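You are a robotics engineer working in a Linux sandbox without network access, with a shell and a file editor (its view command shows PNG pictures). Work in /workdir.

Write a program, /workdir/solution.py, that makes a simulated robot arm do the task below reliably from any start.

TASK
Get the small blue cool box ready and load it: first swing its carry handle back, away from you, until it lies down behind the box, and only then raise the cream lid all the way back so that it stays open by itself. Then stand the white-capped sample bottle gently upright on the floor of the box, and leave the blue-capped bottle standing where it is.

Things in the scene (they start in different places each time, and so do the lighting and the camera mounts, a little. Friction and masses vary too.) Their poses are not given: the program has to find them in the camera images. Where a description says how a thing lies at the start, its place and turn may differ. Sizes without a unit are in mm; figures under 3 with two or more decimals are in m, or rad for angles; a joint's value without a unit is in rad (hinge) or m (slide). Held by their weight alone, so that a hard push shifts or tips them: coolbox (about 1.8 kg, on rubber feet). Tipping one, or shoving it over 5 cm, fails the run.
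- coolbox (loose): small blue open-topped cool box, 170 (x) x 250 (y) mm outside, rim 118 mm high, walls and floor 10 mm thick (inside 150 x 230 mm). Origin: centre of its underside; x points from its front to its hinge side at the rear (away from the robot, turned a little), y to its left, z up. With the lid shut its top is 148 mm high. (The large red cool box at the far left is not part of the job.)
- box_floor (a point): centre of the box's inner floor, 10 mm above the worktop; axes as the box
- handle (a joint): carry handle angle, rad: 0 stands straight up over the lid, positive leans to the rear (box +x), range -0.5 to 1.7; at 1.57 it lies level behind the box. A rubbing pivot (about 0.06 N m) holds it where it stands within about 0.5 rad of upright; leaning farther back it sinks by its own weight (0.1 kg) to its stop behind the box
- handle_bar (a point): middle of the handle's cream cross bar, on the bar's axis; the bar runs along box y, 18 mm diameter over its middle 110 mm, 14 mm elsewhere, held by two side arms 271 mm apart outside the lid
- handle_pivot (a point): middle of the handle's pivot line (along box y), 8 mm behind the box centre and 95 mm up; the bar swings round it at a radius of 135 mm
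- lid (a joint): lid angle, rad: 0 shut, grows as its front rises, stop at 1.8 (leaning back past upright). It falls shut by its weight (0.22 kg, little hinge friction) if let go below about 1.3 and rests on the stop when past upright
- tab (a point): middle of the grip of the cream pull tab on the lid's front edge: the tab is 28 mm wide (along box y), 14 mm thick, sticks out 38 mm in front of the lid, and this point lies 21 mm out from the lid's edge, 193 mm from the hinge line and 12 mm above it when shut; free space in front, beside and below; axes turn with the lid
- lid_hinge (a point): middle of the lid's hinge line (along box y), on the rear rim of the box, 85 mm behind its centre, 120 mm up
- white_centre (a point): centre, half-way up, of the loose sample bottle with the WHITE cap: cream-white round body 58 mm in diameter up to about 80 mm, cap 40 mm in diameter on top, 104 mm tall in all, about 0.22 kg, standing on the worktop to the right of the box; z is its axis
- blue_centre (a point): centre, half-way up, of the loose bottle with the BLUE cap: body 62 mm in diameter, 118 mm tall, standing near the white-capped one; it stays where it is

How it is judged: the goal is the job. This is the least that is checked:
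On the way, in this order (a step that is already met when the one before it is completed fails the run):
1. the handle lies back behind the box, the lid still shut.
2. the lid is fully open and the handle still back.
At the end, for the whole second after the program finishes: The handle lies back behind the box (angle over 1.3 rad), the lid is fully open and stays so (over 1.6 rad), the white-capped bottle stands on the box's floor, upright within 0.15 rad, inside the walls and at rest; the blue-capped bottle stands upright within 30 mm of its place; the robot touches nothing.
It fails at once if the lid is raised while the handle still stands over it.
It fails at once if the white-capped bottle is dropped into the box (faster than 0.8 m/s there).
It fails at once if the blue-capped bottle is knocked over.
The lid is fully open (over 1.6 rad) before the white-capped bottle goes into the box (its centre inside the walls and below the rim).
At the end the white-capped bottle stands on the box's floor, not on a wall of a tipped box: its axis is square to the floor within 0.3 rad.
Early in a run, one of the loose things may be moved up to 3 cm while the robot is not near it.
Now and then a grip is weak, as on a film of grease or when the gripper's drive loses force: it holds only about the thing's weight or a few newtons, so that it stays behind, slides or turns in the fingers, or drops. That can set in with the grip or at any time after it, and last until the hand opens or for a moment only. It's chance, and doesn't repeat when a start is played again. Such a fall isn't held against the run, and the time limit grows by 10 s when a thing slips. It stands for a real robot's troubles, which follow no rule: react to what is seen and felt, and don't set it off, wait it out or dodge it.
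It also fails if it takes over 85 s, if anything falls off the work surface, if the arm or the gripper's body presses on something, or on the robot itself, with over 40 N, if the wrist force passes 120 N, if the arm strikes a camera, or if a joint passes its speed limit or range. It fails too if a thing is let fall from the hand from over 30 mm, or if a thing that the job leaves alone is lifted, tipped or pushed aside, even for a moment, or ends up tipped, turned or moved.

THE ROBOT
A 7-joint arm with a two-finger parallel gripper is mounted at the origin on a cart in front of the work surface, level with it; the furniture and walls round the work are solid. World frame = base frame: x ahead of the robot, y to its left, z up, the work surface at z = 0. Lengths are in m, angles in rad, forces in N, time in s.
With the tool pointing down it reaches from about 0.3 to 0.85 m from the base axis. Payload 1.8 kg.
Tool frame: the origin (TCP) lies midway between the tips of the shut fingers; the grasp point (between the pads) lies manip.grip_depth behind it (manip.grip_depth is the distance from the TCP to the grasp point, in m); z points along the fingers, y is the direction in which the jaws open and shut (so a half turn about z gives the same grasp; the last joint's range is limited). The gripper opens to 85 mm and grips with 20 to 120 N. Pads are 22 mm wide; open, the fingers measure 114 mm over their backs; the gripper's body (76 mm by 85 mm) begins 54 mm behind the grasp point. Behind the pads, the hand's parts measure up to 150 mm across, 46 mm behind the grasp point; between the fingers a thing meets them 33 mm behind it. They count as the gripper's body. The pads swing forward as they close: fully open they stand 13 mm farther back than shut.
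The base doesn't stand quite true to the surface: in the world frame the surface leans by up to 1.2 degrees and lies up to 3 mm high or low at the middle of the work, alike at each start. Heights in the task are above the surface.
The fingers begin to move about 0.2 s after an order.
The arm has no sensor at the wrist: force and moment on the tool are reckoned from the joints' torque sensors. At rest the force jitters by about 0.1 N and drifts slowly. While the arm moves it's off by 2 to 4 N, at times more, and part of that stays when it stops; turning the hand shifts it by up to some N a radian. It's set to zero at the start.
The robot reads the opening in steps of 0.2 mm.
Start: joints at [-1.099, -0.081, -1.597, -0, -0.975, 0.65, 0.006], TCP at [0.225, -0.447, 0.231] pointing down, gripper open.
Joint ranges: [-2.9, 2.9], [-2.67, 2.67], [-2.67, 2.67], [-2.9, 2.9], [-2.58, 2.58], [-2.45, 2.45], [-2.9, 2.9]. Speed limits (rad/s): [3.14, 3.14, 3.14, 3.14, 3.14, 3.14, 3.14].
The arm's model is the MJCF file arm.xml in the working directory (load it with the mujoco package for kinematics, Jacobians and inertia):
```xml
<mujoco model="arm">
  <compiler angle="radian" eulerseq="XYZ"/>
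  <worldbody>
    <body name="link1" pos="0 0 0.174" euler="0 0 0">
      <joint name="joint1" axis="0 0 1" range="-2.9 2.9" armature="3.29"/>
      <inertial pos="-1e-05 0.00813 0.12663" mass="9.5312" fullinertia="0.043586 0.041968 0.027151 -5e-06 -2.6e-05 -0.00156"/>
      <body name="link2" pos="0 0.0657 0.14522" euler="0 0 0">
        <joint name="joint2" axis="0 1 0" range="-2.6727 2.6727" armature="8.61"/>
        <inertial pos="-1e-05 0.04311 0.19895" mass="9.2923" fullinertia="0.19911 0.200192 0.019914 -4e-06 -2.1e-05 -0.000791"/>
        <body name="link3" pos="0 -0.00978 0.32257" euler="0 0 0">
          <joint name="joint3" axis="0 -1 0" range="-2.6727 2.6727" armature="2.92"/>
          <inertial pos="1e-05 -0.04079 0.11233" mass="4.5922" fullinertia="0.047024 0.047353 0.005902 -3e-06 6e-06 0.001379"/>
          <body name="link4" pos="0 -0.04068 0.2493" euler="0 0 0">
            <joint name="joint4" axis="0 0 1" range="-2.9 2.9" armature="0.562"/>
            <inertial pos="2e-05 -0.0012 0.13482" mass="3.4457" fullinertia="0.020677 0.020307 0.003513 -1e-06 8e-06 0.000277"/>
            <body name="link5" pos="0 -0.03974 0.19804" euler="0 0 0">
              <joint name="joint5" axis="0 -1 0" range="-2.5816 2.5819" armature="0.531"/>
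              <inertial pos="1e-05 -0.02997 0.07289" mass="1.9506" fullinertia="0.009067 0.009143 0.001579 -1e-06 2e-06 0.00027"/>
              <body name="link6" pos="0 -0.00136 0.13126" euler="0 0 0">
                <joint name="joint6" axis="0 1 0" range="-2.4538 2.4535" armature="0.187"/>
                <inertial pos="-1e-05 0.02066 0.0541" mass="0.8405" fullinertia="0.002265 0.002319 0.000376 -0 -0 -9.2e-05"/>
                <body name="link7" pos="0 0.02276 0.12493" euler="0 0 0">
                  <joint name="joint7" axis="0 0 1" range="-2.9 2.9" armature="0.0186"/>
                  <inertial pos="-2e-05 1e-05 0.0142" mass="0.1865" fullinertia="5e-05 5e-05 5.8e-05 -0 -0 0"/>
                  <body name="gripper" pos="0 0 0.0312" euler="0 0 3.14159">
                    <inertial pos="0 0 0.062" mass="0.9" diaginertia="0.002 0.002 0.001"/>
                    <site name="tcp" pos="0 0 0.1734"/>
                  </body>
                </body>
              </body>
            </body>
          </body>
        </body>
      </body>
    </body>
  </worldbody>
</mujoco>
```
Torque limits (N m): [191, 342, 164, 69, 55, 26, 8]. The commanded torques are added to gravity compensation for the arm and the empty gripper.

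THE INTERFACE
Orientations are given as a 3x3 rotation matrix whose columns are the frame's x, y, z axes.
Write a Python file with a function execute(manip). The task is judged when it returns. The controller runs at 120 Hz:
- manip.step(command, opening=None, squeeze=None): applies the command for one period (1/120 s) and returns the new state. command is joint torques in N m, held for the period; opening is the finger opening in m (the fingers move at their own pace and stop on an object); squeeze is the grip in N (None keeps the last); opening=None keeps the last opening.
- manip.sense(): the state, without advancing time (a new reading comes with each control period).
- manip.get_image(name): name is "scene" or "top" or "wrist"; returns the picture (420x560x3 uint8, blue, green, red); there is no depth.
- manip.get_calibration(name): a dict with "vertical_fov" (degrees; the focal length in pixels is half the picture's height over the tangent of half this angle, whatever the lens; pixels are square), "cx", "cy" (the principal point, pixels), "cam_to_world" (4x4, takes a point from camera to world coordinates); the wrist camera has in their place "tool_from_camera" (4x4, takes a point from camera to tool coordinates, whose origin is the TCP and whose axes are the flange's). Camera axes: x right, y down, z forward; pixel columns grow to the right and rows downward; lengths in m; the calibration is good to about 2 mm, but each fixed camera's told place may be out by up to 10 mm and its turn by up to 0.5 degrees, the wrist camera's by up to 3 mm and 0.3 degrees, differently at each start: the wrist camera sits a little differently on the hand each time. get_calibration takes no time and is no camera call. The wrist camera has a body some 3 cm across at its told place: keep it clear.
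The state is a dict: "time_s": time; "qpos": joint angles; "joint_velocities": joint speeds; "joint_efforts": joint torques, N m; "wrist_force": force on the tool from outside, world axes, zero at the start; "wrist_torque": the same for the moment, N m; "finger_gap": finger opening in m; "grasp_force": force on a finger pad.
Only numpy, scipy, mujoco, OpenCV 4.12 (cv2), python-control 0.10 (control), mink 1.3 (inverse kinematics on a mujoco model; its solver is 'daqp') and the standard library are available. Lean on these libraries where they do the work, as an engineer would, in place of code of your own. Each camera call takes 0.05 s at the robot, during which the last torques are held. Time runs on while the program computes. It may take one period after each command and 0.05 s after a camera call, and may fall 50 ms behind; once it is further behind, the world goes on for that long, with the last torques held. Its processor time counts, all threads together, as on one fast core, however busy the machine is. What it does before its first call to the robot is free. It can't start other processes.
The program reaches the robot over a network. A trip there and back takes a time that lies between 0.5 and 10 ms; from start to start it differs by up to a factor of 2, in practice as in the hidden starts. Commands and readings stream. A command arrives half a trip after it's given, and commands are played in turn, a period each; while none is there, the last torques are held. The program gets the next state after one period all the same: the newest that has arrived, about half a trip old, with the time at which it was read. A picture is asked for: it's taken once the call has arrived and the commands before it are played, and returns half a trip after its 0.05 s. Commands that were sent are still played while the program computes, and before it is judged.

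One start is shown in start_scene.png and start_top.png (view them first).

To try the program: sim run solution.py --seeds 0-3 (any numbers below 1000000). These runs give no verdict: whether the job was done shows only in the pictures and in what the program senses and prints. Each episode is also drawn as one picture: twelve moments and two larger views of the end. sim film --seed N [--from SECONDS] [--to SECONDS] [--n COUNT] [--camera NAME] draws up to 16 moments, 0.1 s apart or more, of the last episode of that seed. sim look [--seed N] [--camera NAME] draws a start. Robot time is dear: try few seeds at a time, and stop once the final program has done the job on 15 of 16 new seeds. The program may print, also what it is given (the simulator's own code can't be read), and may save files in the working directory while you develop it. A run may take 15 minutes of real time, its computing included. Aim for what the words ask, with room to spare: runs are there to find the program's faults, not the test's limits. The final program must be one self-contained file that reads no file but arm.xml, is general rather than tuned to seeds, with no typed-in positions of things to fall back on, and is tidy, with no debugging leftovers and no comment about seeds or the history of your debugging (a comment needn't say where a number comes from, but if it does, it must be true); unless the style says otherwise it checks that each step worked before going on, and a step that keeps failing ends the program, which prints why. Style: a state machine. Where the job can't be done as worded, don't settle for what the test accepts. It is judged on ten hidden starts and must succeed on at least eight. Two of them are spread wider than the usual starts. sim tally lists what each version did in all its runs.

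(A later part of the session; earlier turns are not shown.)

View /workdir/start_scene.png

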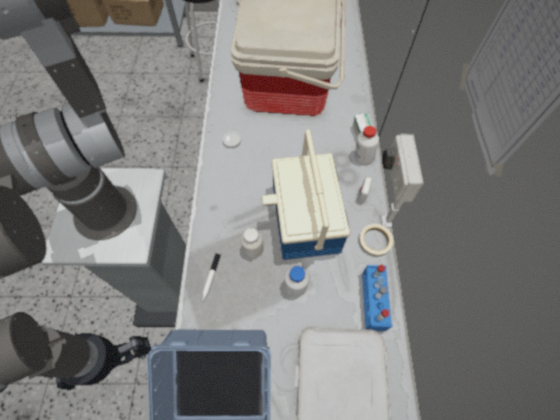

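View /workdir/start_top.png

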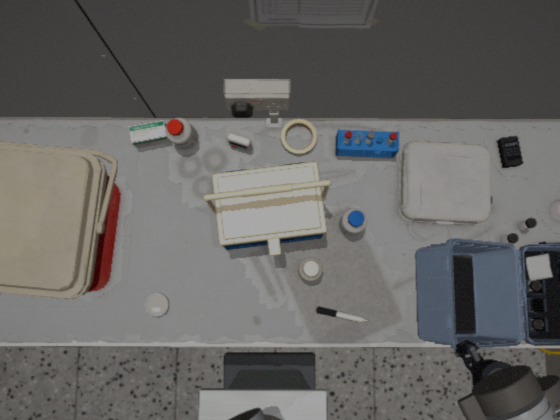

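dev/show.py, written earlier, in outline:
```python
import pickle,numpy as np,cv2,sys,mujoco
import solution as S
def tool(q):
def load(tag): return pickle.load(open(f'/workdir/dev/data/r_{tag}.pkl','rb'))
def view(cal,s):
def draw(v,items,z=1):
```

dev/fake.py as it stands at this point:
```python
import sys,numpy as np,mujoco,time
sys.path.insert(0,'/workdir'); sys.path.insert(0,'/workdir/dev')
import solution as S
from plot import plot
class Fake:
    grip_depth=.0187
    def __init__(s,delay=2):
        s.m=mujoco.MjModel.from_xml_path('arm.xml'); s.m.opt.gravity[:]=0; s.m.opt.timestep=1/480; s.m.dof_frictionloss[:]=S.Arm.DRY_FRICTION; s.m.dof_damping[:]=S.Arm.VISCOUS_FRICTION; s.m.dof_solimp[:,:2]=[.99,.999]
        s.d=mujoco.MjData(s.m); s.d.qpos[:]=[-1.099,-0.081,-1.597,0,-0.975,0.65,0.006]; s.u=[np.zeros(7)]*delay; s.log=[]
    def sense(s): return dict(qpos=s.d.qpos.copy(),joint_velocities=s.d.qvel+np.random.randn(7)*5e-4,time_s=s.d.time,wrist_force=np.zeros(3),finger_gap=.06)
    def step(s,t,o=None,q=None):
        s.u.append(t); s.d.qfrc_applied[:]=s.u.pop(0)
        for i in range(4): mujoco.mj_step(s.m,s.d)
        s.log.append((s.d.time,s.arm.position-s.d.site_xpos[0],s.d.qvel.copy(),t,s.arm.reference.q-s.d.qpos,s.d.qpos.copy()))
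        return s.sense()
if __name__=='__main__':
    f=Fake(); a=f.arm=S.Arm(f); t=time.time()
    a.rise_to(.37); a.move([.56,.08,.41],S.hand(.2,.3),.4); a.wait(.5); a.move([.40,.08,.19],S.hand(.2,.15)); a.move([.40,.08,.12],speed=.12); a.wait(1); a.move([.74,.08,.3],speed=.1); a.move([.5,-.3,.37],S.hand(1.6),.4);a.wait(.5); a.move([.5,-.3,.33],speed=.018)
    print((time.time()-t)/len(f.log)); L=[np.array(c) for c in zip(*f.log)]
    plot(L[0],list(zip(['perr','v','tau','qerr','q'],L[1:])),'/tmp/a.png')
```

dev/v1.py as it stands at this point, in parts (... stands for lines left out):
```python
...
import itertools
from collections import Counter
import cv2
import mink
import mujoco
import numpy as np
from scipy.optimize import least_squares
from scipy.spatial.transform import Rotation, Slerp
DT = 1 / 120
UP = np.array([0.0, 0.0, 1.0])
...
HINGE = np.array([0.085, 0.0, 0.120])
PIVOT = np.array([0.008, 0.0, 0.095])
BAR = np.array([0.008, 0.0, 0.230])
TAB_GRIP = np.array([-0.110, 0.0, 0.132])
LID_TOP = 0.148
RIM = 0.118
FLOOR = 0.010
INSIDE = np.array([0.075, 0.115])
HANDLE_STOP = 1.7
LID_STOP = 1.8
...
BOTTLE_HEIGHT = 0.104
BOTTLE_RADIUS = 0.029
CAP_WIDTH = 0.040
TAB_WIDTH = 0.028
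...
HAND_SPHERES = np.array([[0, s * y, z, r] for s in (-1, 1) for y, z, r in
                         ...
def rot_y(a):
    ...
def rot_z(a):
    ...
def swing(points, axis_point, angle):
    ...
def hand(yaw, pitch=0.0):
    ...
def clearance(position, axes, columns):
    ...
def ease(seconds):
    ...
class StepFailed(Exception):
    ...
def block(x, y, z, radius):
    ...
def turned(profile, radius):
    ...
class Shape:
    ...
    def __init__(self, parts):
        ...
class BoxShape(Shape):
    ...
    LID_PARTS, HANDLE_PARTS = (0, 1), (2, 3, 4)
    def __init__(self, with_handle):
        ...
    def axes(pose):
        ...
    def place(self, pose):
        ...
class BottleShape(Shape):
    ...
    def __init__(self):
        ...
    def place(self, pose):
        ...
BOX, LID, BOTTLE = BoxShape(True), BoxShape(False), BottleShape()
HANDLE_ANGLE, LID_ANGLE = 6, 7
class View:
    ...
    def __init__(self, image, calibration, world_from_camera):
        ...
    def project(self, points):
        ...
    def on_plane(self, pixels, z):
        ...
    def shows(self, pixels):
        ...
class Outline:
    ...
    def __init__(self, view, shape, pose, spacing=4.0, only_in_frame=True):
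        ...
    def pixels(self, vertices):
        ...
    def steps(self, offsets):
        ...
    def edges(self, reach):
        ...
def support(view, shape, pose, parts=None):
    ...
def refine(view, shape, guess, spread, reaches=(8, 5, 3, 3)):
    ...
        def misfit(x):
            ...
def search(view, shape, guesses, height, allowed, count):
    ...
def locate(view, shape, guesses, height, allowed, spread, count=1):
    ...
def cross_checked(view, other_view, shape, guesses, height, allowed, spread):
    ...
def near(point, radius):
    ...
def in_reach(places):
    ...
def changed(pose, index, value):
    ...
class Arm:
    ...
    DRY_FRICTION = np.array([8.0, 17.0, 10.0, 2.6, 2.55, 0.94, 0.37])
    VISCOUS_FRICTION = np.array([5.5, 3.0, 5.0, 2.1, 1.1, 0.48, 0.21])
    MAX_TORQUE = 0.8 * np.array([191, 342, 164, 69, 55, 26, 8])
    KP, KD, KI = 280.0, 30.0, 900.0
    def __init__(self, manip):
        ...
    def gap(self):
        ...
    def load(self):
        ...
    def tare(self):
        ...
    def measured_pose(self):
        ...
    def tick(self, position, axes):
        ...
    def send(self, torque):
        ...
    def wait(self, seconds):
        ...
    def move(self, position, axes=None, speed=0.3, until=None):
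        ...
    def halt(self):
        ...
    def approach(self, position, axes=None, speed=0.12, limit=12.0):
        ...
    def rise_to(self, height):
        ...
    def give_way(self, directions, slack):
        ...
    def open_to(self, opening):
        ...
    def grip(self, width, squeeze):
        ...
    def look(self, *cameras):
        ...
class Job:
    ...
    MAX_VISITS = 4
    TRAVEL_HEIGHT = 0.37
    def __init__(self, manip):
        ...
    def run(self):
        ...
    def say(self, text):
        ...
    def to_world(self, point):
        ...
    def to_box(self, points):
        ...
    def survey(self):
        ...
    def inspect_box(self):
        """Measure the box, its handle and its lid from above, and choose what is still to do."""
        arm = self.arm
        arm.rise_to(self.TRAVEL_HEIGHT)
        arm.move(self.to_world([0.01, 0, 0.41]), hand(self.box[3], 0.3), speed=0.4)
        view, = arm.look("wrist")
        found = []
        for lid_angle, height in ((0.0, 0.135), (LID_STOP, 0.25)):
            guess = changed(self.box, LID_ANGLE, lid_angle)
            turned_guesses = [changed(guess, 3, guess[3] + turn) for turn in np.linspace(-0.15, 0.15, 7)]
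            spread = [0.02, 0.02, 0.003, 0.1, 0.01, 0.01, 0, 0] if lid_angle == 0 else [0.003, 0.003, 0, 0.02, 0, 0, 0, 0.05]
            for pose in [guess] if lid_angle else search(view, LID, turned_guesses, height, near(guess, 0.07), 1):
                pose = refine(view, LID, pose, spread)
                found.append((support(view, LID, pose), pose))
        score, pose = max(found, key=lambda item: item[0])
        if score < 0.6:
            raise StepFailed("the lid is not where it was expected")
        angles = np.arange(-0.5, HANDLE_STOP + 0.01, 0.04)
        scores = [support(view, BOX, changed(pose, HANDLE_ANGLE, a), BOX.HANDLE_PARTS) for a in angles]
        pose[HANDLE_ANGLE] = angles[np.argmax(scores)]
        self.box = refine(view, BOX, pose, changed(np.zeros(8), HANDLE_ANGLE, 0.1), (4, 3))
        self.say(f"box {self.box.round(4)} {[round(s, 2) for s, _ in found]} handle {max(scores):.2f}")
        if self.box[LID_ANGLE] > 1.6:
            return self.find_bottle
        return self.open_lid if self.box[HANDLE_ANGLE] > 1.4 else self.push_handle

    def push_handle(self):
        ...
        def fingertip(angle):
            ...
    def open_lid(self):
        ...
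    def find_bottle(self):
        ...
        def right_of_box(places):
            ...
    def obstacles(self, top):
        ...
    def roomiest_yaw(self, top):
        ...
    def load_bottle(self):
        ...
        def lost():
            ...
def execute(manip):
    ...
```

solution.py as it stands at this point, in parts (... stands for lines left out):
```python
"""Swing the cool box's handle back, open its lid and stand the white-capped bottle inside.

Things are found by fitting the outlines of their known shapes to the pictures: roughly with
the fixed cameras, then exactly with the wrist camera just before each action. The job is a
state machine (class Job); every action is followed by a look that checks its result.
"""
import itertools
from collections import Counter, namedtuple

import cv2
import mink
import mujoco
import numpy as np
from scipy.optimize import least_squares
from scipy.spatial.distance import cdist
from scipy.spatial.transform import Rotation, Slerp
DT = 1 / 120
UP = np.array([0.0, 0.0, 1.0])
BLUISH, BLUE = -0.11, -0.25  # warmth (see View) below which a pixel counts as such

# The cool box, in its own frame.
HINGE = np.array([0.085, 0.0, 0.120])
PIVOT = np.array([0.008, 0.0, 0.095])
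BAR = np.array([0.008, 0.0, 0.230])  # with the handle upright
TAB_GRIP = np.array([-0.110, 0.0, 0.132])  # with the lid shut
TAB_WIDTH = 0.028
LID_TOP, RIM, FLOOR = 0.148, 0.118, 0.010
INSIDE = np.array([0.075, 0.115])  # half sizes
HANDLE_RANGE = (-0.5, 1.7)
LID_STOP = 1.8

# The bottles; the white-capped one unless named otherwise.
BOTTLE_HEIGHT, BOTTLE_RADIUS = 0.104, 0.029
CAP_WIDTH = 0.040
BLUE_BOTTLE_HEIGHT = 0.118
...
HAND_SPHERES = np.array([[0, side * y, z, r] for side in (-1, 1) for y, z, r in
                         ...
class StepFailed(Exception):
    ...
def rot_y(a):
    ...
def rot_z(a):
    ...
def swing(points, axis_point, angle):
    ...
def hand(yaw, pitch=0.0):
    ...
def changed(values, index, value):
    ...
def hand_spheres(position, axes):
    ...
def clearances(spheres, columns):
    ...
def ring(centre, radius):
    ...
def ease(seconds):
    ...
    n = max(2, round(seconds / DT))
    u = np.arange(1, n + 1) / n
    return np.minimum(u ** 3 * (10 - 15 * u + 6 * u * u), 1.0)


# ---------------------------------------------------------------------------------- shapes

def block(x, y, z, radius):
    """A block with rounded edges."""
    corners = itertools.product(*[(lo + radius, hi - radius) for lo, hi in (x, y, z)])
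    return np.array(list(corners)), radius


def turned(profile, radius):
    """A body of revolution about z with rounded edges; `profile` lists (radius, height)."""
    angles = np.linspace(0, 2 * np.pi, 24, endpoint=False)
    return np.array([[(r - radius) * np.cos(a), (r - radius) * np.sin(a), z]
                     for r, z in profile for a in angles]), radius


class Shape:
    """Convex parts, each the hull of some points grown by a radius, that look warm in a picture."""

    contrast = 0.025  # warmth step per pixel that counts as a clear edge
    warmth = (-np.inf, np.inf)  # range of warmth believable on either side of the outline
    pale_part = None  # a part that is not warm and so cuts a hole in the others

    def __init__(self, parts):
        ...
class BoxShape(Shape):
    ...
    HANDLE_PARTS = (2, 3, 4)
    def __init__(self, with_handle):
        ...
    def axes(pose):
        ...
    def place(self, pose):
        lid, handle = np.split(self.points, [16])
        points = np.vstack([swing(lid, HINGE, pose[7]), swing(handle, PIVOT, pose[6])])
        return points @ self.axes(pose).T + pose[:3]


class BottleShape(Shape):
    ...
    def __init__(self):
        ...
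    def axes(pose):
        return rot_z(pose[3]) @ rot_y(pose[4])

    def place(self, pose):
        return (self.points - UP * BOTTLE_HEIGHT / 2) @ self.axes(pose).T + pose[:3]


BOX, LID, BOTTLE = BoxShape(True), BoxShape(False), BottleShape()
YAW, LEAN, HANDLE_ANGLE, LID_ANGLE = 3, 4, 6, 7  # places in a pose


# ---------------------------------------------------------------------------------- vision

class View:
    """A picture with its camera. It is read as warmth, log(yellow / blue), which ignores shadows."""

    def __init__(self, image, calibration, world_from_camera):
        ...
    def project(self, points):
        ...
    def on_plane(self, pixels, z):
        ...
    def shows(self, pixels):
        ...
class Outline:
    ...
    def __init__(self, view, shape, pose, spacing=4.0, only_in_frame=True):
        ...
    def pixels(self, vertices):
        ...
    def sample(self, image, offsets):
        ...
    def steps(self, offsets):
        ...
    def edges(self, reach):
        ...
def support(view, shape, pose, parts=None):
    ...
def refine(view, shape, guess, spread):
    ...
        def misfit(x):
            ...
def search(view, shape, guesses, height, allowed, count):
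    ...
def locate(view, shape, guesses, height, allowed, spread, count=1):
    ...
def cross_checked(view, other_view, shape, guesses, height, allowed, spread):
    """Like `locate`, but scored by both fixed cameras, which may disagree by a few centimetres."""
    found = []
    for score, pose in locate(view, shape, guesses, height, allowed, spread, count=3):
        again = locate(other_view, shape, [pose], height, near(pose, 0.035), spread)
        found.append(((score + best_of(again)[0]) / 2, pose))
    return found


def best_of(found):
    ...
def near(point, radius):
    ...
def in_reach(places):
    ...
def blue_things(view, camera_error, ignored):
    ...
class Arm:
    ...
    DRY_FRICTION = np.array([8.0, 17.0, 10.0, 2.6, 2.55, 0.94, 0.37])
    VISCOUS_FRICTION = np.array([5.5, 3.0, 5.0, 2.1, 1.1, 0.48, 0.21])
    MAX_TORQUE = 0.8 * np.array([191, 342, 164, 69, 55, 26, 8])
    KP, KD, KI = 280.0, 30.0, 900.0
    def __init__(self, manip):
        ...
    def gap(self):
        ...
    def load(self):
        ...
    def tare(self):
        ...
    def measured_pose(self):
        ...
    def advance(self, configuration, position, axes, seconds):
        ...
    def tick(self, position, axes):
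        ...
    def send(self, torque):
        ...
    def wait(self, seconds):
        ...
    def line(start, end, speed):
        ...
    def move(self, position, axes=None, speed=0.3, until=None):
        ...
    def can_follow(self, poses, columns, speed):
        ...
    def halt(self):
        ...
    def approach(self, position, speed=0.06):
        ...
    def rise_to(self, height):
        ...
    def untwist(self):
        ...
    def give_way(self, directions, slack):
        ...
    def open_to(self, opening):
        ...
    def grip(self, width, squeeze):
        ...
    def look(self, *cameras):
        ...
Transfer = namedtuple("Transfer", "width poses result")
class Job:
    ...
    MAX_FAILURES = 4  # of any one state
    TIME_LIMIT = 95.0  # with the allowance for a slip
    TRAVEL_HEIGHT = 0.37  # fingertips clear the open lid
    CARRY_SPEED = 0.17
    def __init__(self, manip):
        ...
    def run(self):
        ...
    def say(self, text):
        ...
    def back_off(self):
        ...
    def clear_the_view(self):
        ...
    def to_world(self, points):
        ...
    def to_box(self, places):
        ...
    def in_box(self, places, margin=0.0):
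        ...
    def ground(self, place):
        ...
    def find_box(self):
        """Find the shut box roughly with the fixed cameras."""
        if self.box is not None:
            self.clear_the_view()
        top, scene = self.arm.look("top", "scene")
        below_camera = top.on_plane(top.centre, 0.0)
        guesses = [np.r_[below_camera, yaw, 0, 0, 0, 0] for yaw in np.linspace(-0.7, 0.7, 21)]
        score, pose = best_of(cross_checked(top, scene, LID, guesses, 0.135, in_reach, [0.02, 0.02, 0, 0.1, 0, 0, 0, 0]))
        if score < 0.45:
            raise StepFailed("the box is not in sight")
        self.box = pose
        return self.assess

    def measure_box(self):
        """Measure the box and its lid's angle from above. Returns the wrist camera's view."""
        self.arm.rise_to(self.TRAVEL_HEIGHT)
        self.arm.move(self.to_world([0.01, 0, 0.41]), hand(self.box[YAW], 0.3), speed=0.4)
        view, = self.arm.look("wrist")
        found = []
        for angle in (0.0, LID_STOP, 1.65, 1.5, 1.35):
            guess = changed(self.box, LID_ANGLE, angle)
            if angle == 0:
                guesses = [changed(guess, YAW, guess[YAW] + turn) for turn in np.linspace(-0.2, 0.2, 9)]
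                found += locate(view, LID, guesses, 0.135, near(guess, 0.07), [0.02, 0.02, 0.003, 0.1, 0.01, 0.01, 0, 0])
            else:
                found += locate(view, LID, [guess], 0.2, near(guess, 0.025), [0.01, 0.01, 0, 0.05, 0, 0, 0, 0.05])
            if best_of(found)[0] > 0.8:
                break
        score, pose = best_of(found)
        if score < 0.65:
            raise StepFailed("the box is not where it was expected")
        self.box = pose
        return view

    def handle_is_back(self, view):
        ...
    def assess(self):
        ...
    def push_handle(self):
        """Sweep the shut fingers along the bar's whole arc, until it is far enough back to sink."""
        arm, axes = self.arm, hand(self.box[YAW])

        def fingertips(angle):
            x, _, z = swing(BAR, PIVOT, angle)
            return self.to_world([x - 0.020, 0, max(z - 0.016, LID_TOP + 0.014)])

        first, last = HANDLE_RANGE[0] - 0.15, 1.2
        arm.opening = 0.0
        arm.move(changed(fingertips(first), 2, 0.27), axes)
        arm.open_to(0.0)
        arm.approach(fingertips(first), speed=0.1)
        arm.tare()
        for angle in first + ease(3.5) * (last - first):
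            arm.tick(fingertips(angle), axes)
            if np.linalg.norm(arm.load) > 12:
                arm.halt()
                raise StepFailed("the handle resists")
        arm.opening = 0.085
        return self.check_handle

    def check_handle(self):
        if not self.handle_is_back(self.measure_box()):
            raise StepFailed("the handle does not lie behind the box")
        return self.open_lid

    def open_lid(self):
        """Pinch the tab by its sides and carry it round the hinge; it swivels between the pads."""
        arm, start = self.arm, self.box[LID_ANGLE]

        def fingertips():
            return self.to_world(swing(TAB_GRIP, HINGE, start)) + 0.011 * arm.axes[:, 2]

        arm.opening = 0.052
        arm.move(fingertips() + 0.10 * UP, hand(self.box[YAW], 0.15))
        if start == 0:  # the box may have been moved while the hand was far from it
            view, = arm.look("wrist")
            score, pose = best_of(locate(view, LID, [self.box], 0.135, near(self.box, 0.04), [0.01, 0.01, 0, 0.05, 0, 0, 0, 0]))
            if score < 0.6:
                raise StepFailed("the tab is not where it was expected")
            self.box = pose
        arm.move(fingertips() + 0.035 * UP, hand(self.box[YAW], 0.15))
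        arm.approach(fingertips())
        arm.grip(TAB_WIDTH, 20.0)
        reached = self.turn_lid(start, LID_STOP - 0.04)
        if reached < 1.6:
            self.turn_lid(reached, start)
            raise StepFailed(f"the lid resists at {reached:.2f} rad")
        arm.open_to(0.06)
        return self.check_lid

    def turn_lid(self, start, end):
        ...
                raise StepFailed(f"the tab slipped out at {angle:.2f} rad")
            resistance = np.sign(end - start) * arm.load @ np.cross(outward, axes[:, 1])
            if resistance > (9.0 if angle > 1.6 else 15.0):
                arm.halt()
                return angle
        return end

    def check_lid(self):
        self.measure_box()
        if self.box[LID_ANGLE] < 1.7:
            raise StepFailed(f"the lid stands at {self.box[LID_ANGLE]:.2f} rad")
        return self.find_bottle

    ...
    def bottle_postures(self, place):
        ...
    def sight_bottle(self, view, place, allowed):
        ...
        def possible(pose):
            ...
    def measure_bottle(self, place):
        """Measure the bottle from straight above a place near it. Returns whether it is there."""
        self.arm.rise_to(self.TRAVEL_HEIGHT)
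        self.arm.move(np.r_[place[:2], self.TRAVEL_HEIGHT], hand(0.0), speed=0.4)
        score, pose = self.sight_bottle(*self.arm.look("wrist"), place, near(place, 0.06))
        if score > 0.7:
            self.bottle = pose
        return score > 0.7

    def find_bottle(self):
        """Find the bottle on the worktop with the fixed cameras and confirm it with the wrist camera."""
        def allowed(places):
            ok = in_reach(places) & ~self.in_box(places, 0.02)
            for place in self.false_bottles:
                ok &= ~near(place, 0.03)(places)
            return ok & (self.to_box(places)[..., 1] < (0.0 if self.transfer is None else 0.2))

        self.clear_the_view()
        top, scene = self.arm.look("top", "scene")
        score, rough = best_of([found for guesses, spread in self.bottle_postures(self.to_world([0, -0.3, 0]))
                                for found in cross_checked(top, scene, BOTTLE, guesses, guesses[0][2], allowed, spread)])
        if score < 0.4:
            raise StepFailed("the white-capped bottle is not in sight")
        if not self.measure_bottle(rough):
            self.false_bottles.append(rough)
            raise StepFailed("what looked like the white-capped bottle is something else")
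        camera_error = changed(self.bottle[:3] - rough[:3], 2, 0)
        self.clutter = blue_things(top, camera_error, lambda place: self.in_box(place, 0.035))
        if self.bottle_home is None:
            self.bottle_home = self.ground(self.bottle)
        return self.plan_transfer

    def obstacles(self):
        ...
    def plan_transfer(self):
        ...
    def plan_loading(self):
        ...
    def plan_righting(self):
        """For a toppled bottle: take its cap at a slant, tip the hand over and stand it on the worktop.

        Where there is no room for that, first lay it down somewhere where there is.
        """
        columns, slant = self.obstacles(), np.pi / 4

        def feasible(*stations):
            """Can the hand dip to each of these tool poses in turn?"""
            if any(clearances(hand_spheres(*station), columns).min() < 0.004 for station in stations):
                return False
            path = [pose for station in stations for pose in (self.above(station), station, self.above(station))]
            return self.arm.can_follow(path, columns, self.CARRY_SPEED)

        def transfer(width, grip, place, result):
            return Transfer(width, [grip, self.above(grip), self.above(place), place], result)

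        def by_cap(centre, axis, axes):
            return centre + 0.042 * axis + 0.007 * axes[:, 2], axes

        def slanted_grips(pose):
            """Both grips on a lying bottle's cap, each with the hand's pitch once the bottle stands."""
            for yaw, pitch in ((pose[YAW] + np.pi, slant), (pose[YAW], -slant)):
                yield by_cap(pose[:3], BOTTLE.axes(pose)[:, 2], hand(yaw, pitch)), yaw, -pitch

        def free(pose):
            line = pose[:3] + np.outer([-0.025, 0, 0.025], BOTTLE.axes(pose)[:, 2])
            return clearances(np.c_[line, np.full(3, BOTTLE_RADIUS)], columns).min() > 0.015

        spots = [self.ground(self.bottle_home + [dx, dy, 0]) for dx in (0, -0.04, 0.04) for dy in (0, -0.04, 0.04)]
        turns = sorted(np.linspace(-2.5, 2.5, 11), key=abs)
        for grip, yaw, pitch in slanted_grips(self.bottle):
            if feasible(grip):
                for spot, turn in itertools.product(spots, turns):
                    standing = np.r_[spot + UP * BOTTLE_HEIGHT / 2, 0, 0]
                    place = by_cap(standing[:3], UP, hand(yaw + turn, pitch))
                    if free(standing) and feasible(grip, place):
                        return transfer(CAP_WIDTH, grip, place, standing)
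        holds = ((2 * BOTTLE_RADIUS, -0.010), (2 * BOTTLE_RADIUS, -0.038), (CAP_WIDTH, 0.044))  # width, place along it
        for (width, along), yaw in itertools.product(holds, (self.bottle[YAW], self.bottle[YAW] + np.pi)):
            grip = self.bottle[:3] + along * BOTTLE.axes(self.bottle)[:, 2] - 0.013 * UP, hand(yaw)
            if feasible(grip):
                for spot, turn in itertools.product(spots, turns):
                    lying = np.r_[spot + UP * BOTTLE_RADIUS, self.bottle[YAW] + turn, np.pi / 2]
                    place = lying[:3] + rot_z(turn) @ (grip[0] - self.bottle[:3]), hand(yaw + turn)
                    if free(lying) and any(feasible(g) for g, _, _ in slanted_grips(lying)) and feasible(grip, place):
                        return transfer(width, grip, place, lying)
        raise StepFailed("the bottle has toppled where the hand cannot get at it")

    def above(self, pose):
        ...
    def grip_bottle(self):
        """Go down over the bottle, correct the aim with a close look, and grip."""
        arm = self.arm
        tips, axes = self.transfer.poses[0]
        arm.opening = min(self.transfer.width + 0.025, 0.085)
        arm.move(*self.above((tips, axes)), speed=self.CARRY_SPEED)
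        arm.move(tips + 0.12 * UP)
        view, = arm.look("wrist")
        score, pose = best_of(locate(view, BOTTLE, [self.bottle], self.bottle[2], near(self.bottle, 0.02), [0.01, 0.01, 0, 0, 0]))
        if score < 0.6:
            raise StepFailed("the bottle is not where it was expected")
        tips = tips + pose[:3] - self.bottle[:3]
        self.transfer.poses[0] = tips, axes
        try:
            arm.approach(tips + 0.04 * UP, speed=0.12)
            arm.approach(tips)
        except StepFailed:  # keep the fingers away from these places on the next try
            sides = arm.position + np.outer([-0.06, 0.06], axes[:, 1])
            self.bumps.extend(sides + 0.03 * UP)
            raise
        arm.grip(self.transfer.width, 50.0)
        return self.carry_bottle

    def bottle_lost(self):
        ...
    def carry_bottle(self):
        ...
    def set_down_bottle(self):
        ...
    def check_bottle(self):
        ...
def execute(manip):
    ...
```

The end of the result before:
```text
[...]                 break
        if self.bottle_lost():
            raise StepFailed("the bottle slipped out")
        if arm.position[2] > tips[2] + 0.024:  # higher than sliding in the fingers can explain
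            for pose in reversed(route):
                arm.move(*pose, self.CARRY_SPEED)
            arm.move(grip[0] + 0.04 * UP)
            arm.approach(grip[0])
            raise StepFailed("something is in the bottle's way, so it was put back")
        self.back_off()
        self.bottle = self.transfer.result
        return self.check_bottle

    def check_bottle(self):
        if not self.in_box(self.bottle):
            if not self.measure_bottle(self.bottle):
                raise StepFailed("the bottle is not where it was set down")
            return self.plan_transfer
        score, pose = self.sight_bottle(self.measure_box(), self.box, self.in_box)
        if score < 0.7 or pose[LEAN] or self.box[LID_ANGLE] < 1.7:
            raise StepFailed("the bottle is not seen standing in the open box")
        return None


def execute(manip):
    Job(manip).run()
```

```bash
cd /workdir; python - <<'E'
s=open('solution.py').read()
def rep(a,b,n=1):
    global s
    assert s.count(a)==n,a
    s=s.replace(a,b)
def between(a,b,new):
    global s
    i=s.index(a); j=s.index(b,i) if b else len(s); s=s[:i]+new+s[j:]
rep("LID_TOP, RIM, FLOOR = 0.148, 0.118, 0.010","LID_TOP, LID_EDGE, RIM, FLOOR = 0.148, 0.135, 0.118, 0.010  # heights")
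rep("np.split(self.points, [16])","np.split(self.points, [self.parts[1][0][-1] + 1])")
rep("swing(lid, HINGE, pose[7]), swing(handle, PIVOT, pose[6])","swing(lid, HINGE, pose[LID_ANGLE]), swing(handle, PIVOT, pose[HANDLE_ANGLE])")
rep("rot_z(pose[3]) @ rot_y(pose[4])","rot_z(pose[YAW]) @ rot_y(pose[LEAN])")
rep("YAW, LEAN, HANDLE_ANGLE, LID_ANGLE = 3, 4, 6, 7  # places in a pose\n","")
rep("def block(","YAW, LEAN, HANDLE_ANGLE, LID_ANGLE = 3, 4, 6, 7  # places in a shape's pose vector\n\n\ndef block(")
rep('''        score, pose = best_of(cross_checked(top, scene, LID, guesses, 0.135, in_reach, [0.02, 0.02, 0, 0.1, 0, 0, 0, 0]))
''','''        spread = [0.02, 0.02, 0, 0.1, 0, 0, 0, 0]
        score, pose = best_of(cross_checked(top, scene, LID, guesses, LID_EDGE, in_reach, spread))
''')
rep('''                found += locate(view, LID, guesses, 0.135, near(guess, 0.07), [0.02, 0.02, 0.003, 0.1, 0.01, 0.01, 0, 0])
''','''                spread = [0.02, 0.02, 0.003, 0.1, 0.01, 0.01, 0, 0]
                found += locate(view, LID, guesses, LID_EDGE, near(guess, 0.07), spread)
''')
rep("arm, axes = self.arm, hand(self.box[YAW])\n","arm, axes = self.arm, hand(self.box[YAW], 0.15)\n")
rep("[x - 0.020, 0, max(z - 0.016, LID_TOP + 0.014)]","[x - 0.018, 0, max(z - 0.019, LID_TOP + 0.014)]")
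between("    def open_lid(","    def check_lid",'''    def pose_at_tab(self, angle, height=0.0):
        """Tool pose that holds the tab, or hovers over it. Tipping the hand keeps its camera from the wall."""
        axes = hand(self.box[YAW], 0.12 + 0.12 * angle)
        return self.to_world(swing(TAB_GRIP, HINGE, angle)) + 0.011 * axes[:, 2] + height * UP, axes

    def open_lid(self):
        """Pinch the tab by its sides and carry it round the hinge; it swivels between the pads."""
        arm, start = self.arm, self.box[LID_ANGLE]
        arm.opening = 0.052
        arm.move(*self.pose_at_tab(start, 0.10))
        if start == 0:  # the box may have been moved while the hand was far from it
            view, = arm.look("wrist")
            spread = [0.01, 0.01, 0, 0.05, 0, 0, 0, 0]
            score, pose = best_of(locate(view, LID, [self.box], LID_EDGE, near(self.box, 0.04), spread))
            if score < 0.6:
                raise StepFailed("the tab is not where it was expected")
            self.box = pose
        arm.move(*self.pose_at_tab(start, 0.035))
        arm.approach(self.pose_at_tab(start)[0])
        arm.grip(TAB_WIDTH, 20.0)
        reached = self.turn_lid(start, LID_STOP - 0.04)
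        if reached < 1.6:
            self.turn_lid(reached, start)
            raise StepFailed(f"the lid resists at {reached:.2f} rad")
        arm.open_to(0.06)
        return self.check_lid

    def turn_lid(self, start, end):
        """Lead the held tab along its arc, yielding across the arc. Returns the angle reached."""
        arm, box_axes = self.arm, BOX.axes(self.box)
        offset, sideways = arm.position - self.pose_at_tab(start)[0], box_axes[:, 1]
        for angle in start + ease(1.0 + 1.7 * abs(end - start)) * (end - start):
            outward = box_axes @ rot_y(angle) @ (TAB_GRIP - HINGE) / np.linalg.norm(TAB_GRIP - HINGE)
            offset += arm.give_way(np.array([outward, sideways]), 2.5)
            position, axes = self.pose_at_tab(angle)
            arm.tick(position + offset, axes)
            if arm.gap < TAB_WIDTH - 0.008:
                arm.halt()
                raise StepFailed(f"the tab slipped out at {angle:.2f} rad")
            resistance = np.sign(end - start) * arm.load @ np.cross(outward, sideways)
            if resistance > (9.0 if angle > 1.6 else 15.0):
                arm.halt()
                return angle
        return end

''')
rep('''        """Measure the bottle from straight above a place near it. Returns whether it is there."""
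        self.arm.rise_to(self.TRAVEL_HEIGHT)
        self.arm.move(np.r_[place[:2], self.TRAVEL_HEIGHT], hand(0.0), speed=0.4)
''','''        """Measure the bottle from above a place near it. Returns whether it is there."""
        self.arm.rise_to(self.TRAVEL_HEIGHT)
        self.arm.move([place[0] - 0.02, place[1], self.TRAVEL_HEIGHT], hand(0.0, 0.1), speed=0.4)
''')
rep('''        score, rough = best_of([found for guesses, spread in self.bottle_postures(self.to_world([0, -0.3, 0]))
                                for found in cross_checked(top, scene, BOTTLE, guesses, guesses[0][2], allowed, spread)])
''','''        found = []
        for guesses, spread in self.bottle_postures(self.to_world([0, -0.3, 0])):  # as seen to the right of the box
            found += cross_checked(top, scene, BOTTLE, guesses, guesses[0][2], allowed, spread)
        score, rough = best_of(found)
''')
rep('''        score, pose = best_of(locate(view, BOTTLE, [self.bottle], self.bottle[2], near(self.bottle, 0.02), [0.01, 0.01, 0, 0, 0]))
''','''        spread = [0.01, 0.01, 0, 0, 0]
        score, pose = best_of(locate(view, BOTTLE, [self.bottle], self.bottle[2], near(self.bottle, 0.02), spread))
''')
rep("        holds = ((2 * BOTTLE_RADIUS, -0.010), (2 * BOTTLE_RADIUS, -0.038), (CAP_WIDTH, 0.044))  # width, place along it\n","        holds = ((2 * BOTTLE_RADIUS, -0.010), (2 * BOTTLE_RADIUS, -0.038), (CAP_WIDTH, 0.044))\n")
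rep("then exactly with the wrist camera","then closely with the wrist camera")
rep("that look warm in a picture","that look warm (see View)")
open('solution.py','w').write(s)
E
awk 'length>120{print FILENAME": "FNR}' solution.py
cat > /tmp/t10.py <<'E'
import sys,glob; sys.path.insert(0,'dev')
from show import *
from fake import Fake
np.set_printoptions(precision=2,suppress=True,linewidth=200)
cal,shots,_=load('58002');top=view(cal,shots[0]);print('back edge',top.on_plane(np.array([[350,111.]]),0))
for box,b in [((.65,.2,.3),(.72,-.3)),((.65,-.04,-.3),(.73,-.25)),((.48,.22,-.3),(.36,-.1)),((.48,-.03,.3),(.38,-.32)),((.56,.1,0),(.55,-.2))]:
    f=Fake();j=S.Job(f);a=f.arm=j.arm;j.box=np.array([box[0],box[1],0,box[2],0,0,0,0.]);cam=[]
    t0=a.tick
    def tick(p,R): t0(p,R); cam.append((p+R@[.083,0,-.142])[0]+.015)
    a.tick=tick;a.open_to=lambda o:0;type(a).gap=property(lambda s:.04)
    ov=lambda:(a.rise_to(.37),a.move(j.to_world([0.01,0,0.41]),S.hand(j.box[3],.3),speed=.4))
    ov();j.push_handle();ov();a.move(*j.pose_at_tab(0,.1));a.move(*j.pose_at_tab(0));j.turn_lid(0,1.76);ov();j.clear_the_view();c1=max(cam)
    a.move([b[0]-.02,b[1],.37],S.hand(0,.1),speed=.4);j.bottle=np.r_[b,.052,0,0];j.plan_transfer();p,R=j.transfer.poses[0]
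    a.move(*j.above((p,R)),speed=.17);a.move(p+.12*S.UP);a.approach(p);j.carry_bottle();j.set_down_bottle();ov()
    L=[np.array(c) for c in zip(*f.log)];print(box,b,'cam x %.3f %.3f'%(c1,max(cam)),'vmax',abs(L[2]).max(0),'perr %.4f'%abs(L[1]).max(),'q',L[5].min(0),L[5].max(0))
E
python /tmp/t10.py
```

```text
back edge [[ 0.86 -0.22  0.  ]]
(0.65, 0.2, 0.3) (0.72, -0.3) cam x 0.834 0.834 vmax [1.68 1.3  1.38 0.11 0.56 0.95 1.47] perr 0.0069 q [-1.1  -0.35 -1.69 -0.01 -1.11  0.46 -1.59] [ 0.46  0.81 -0.38  0.05 -0.45  1.5   0.26]
(0.65, -0.04, -0.3) (0.73, -0.25) cam x 0.834 0.834 vmax [1.43 1.2  1.22 0.2  0.54 0.84 1.5 ] perr 0.0058 q [-1.1  -0.22 -1.76 -0.09 -1.05  0.44 -0.34] [ 0.46  0.78 -0.43  0.03 -0.49  1.46  1.37]
(0.48, 0.22, -0.3) (0.36, -0.1) cam x 0.664 0.664 vmax [2.3  0.89 0.86 0.49 0.4  0.69 1.52] perr 0.0069 q [-1.1  -0.57 -2.12 -0.24 -1.22  0.37 -1.46] [ 0.7   0.16 -1.15  0.04 -0.8   1.01  1.01]
(0.48, -0.03, 0.3) (0.38, -0.32) cam x 0.664 0.664 vmax [1.74 1.03 0.87 0.38 0.38 0.68 1.47] perr 0.0072 q [-1.1  -0.55 -2.15 -0.01 -1.15  0.34 -1.89] [ 0.46  0.06 -1.17  0.14 -0.82  1.    0.26]
(0.56, 0.1, 0) (0.55, -0.2) cam x 0.752 0.752 vmax [1.77 1.13 0.98 0.21 0.37 0.69 1.46] perr 0.0060 q [-1.1  -0.4  -1.97 -0.07 -1.12  0.37 -1.54] [ 0.46  0.31 -0.99  0.04 -0.74  1.01  0.26]
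```

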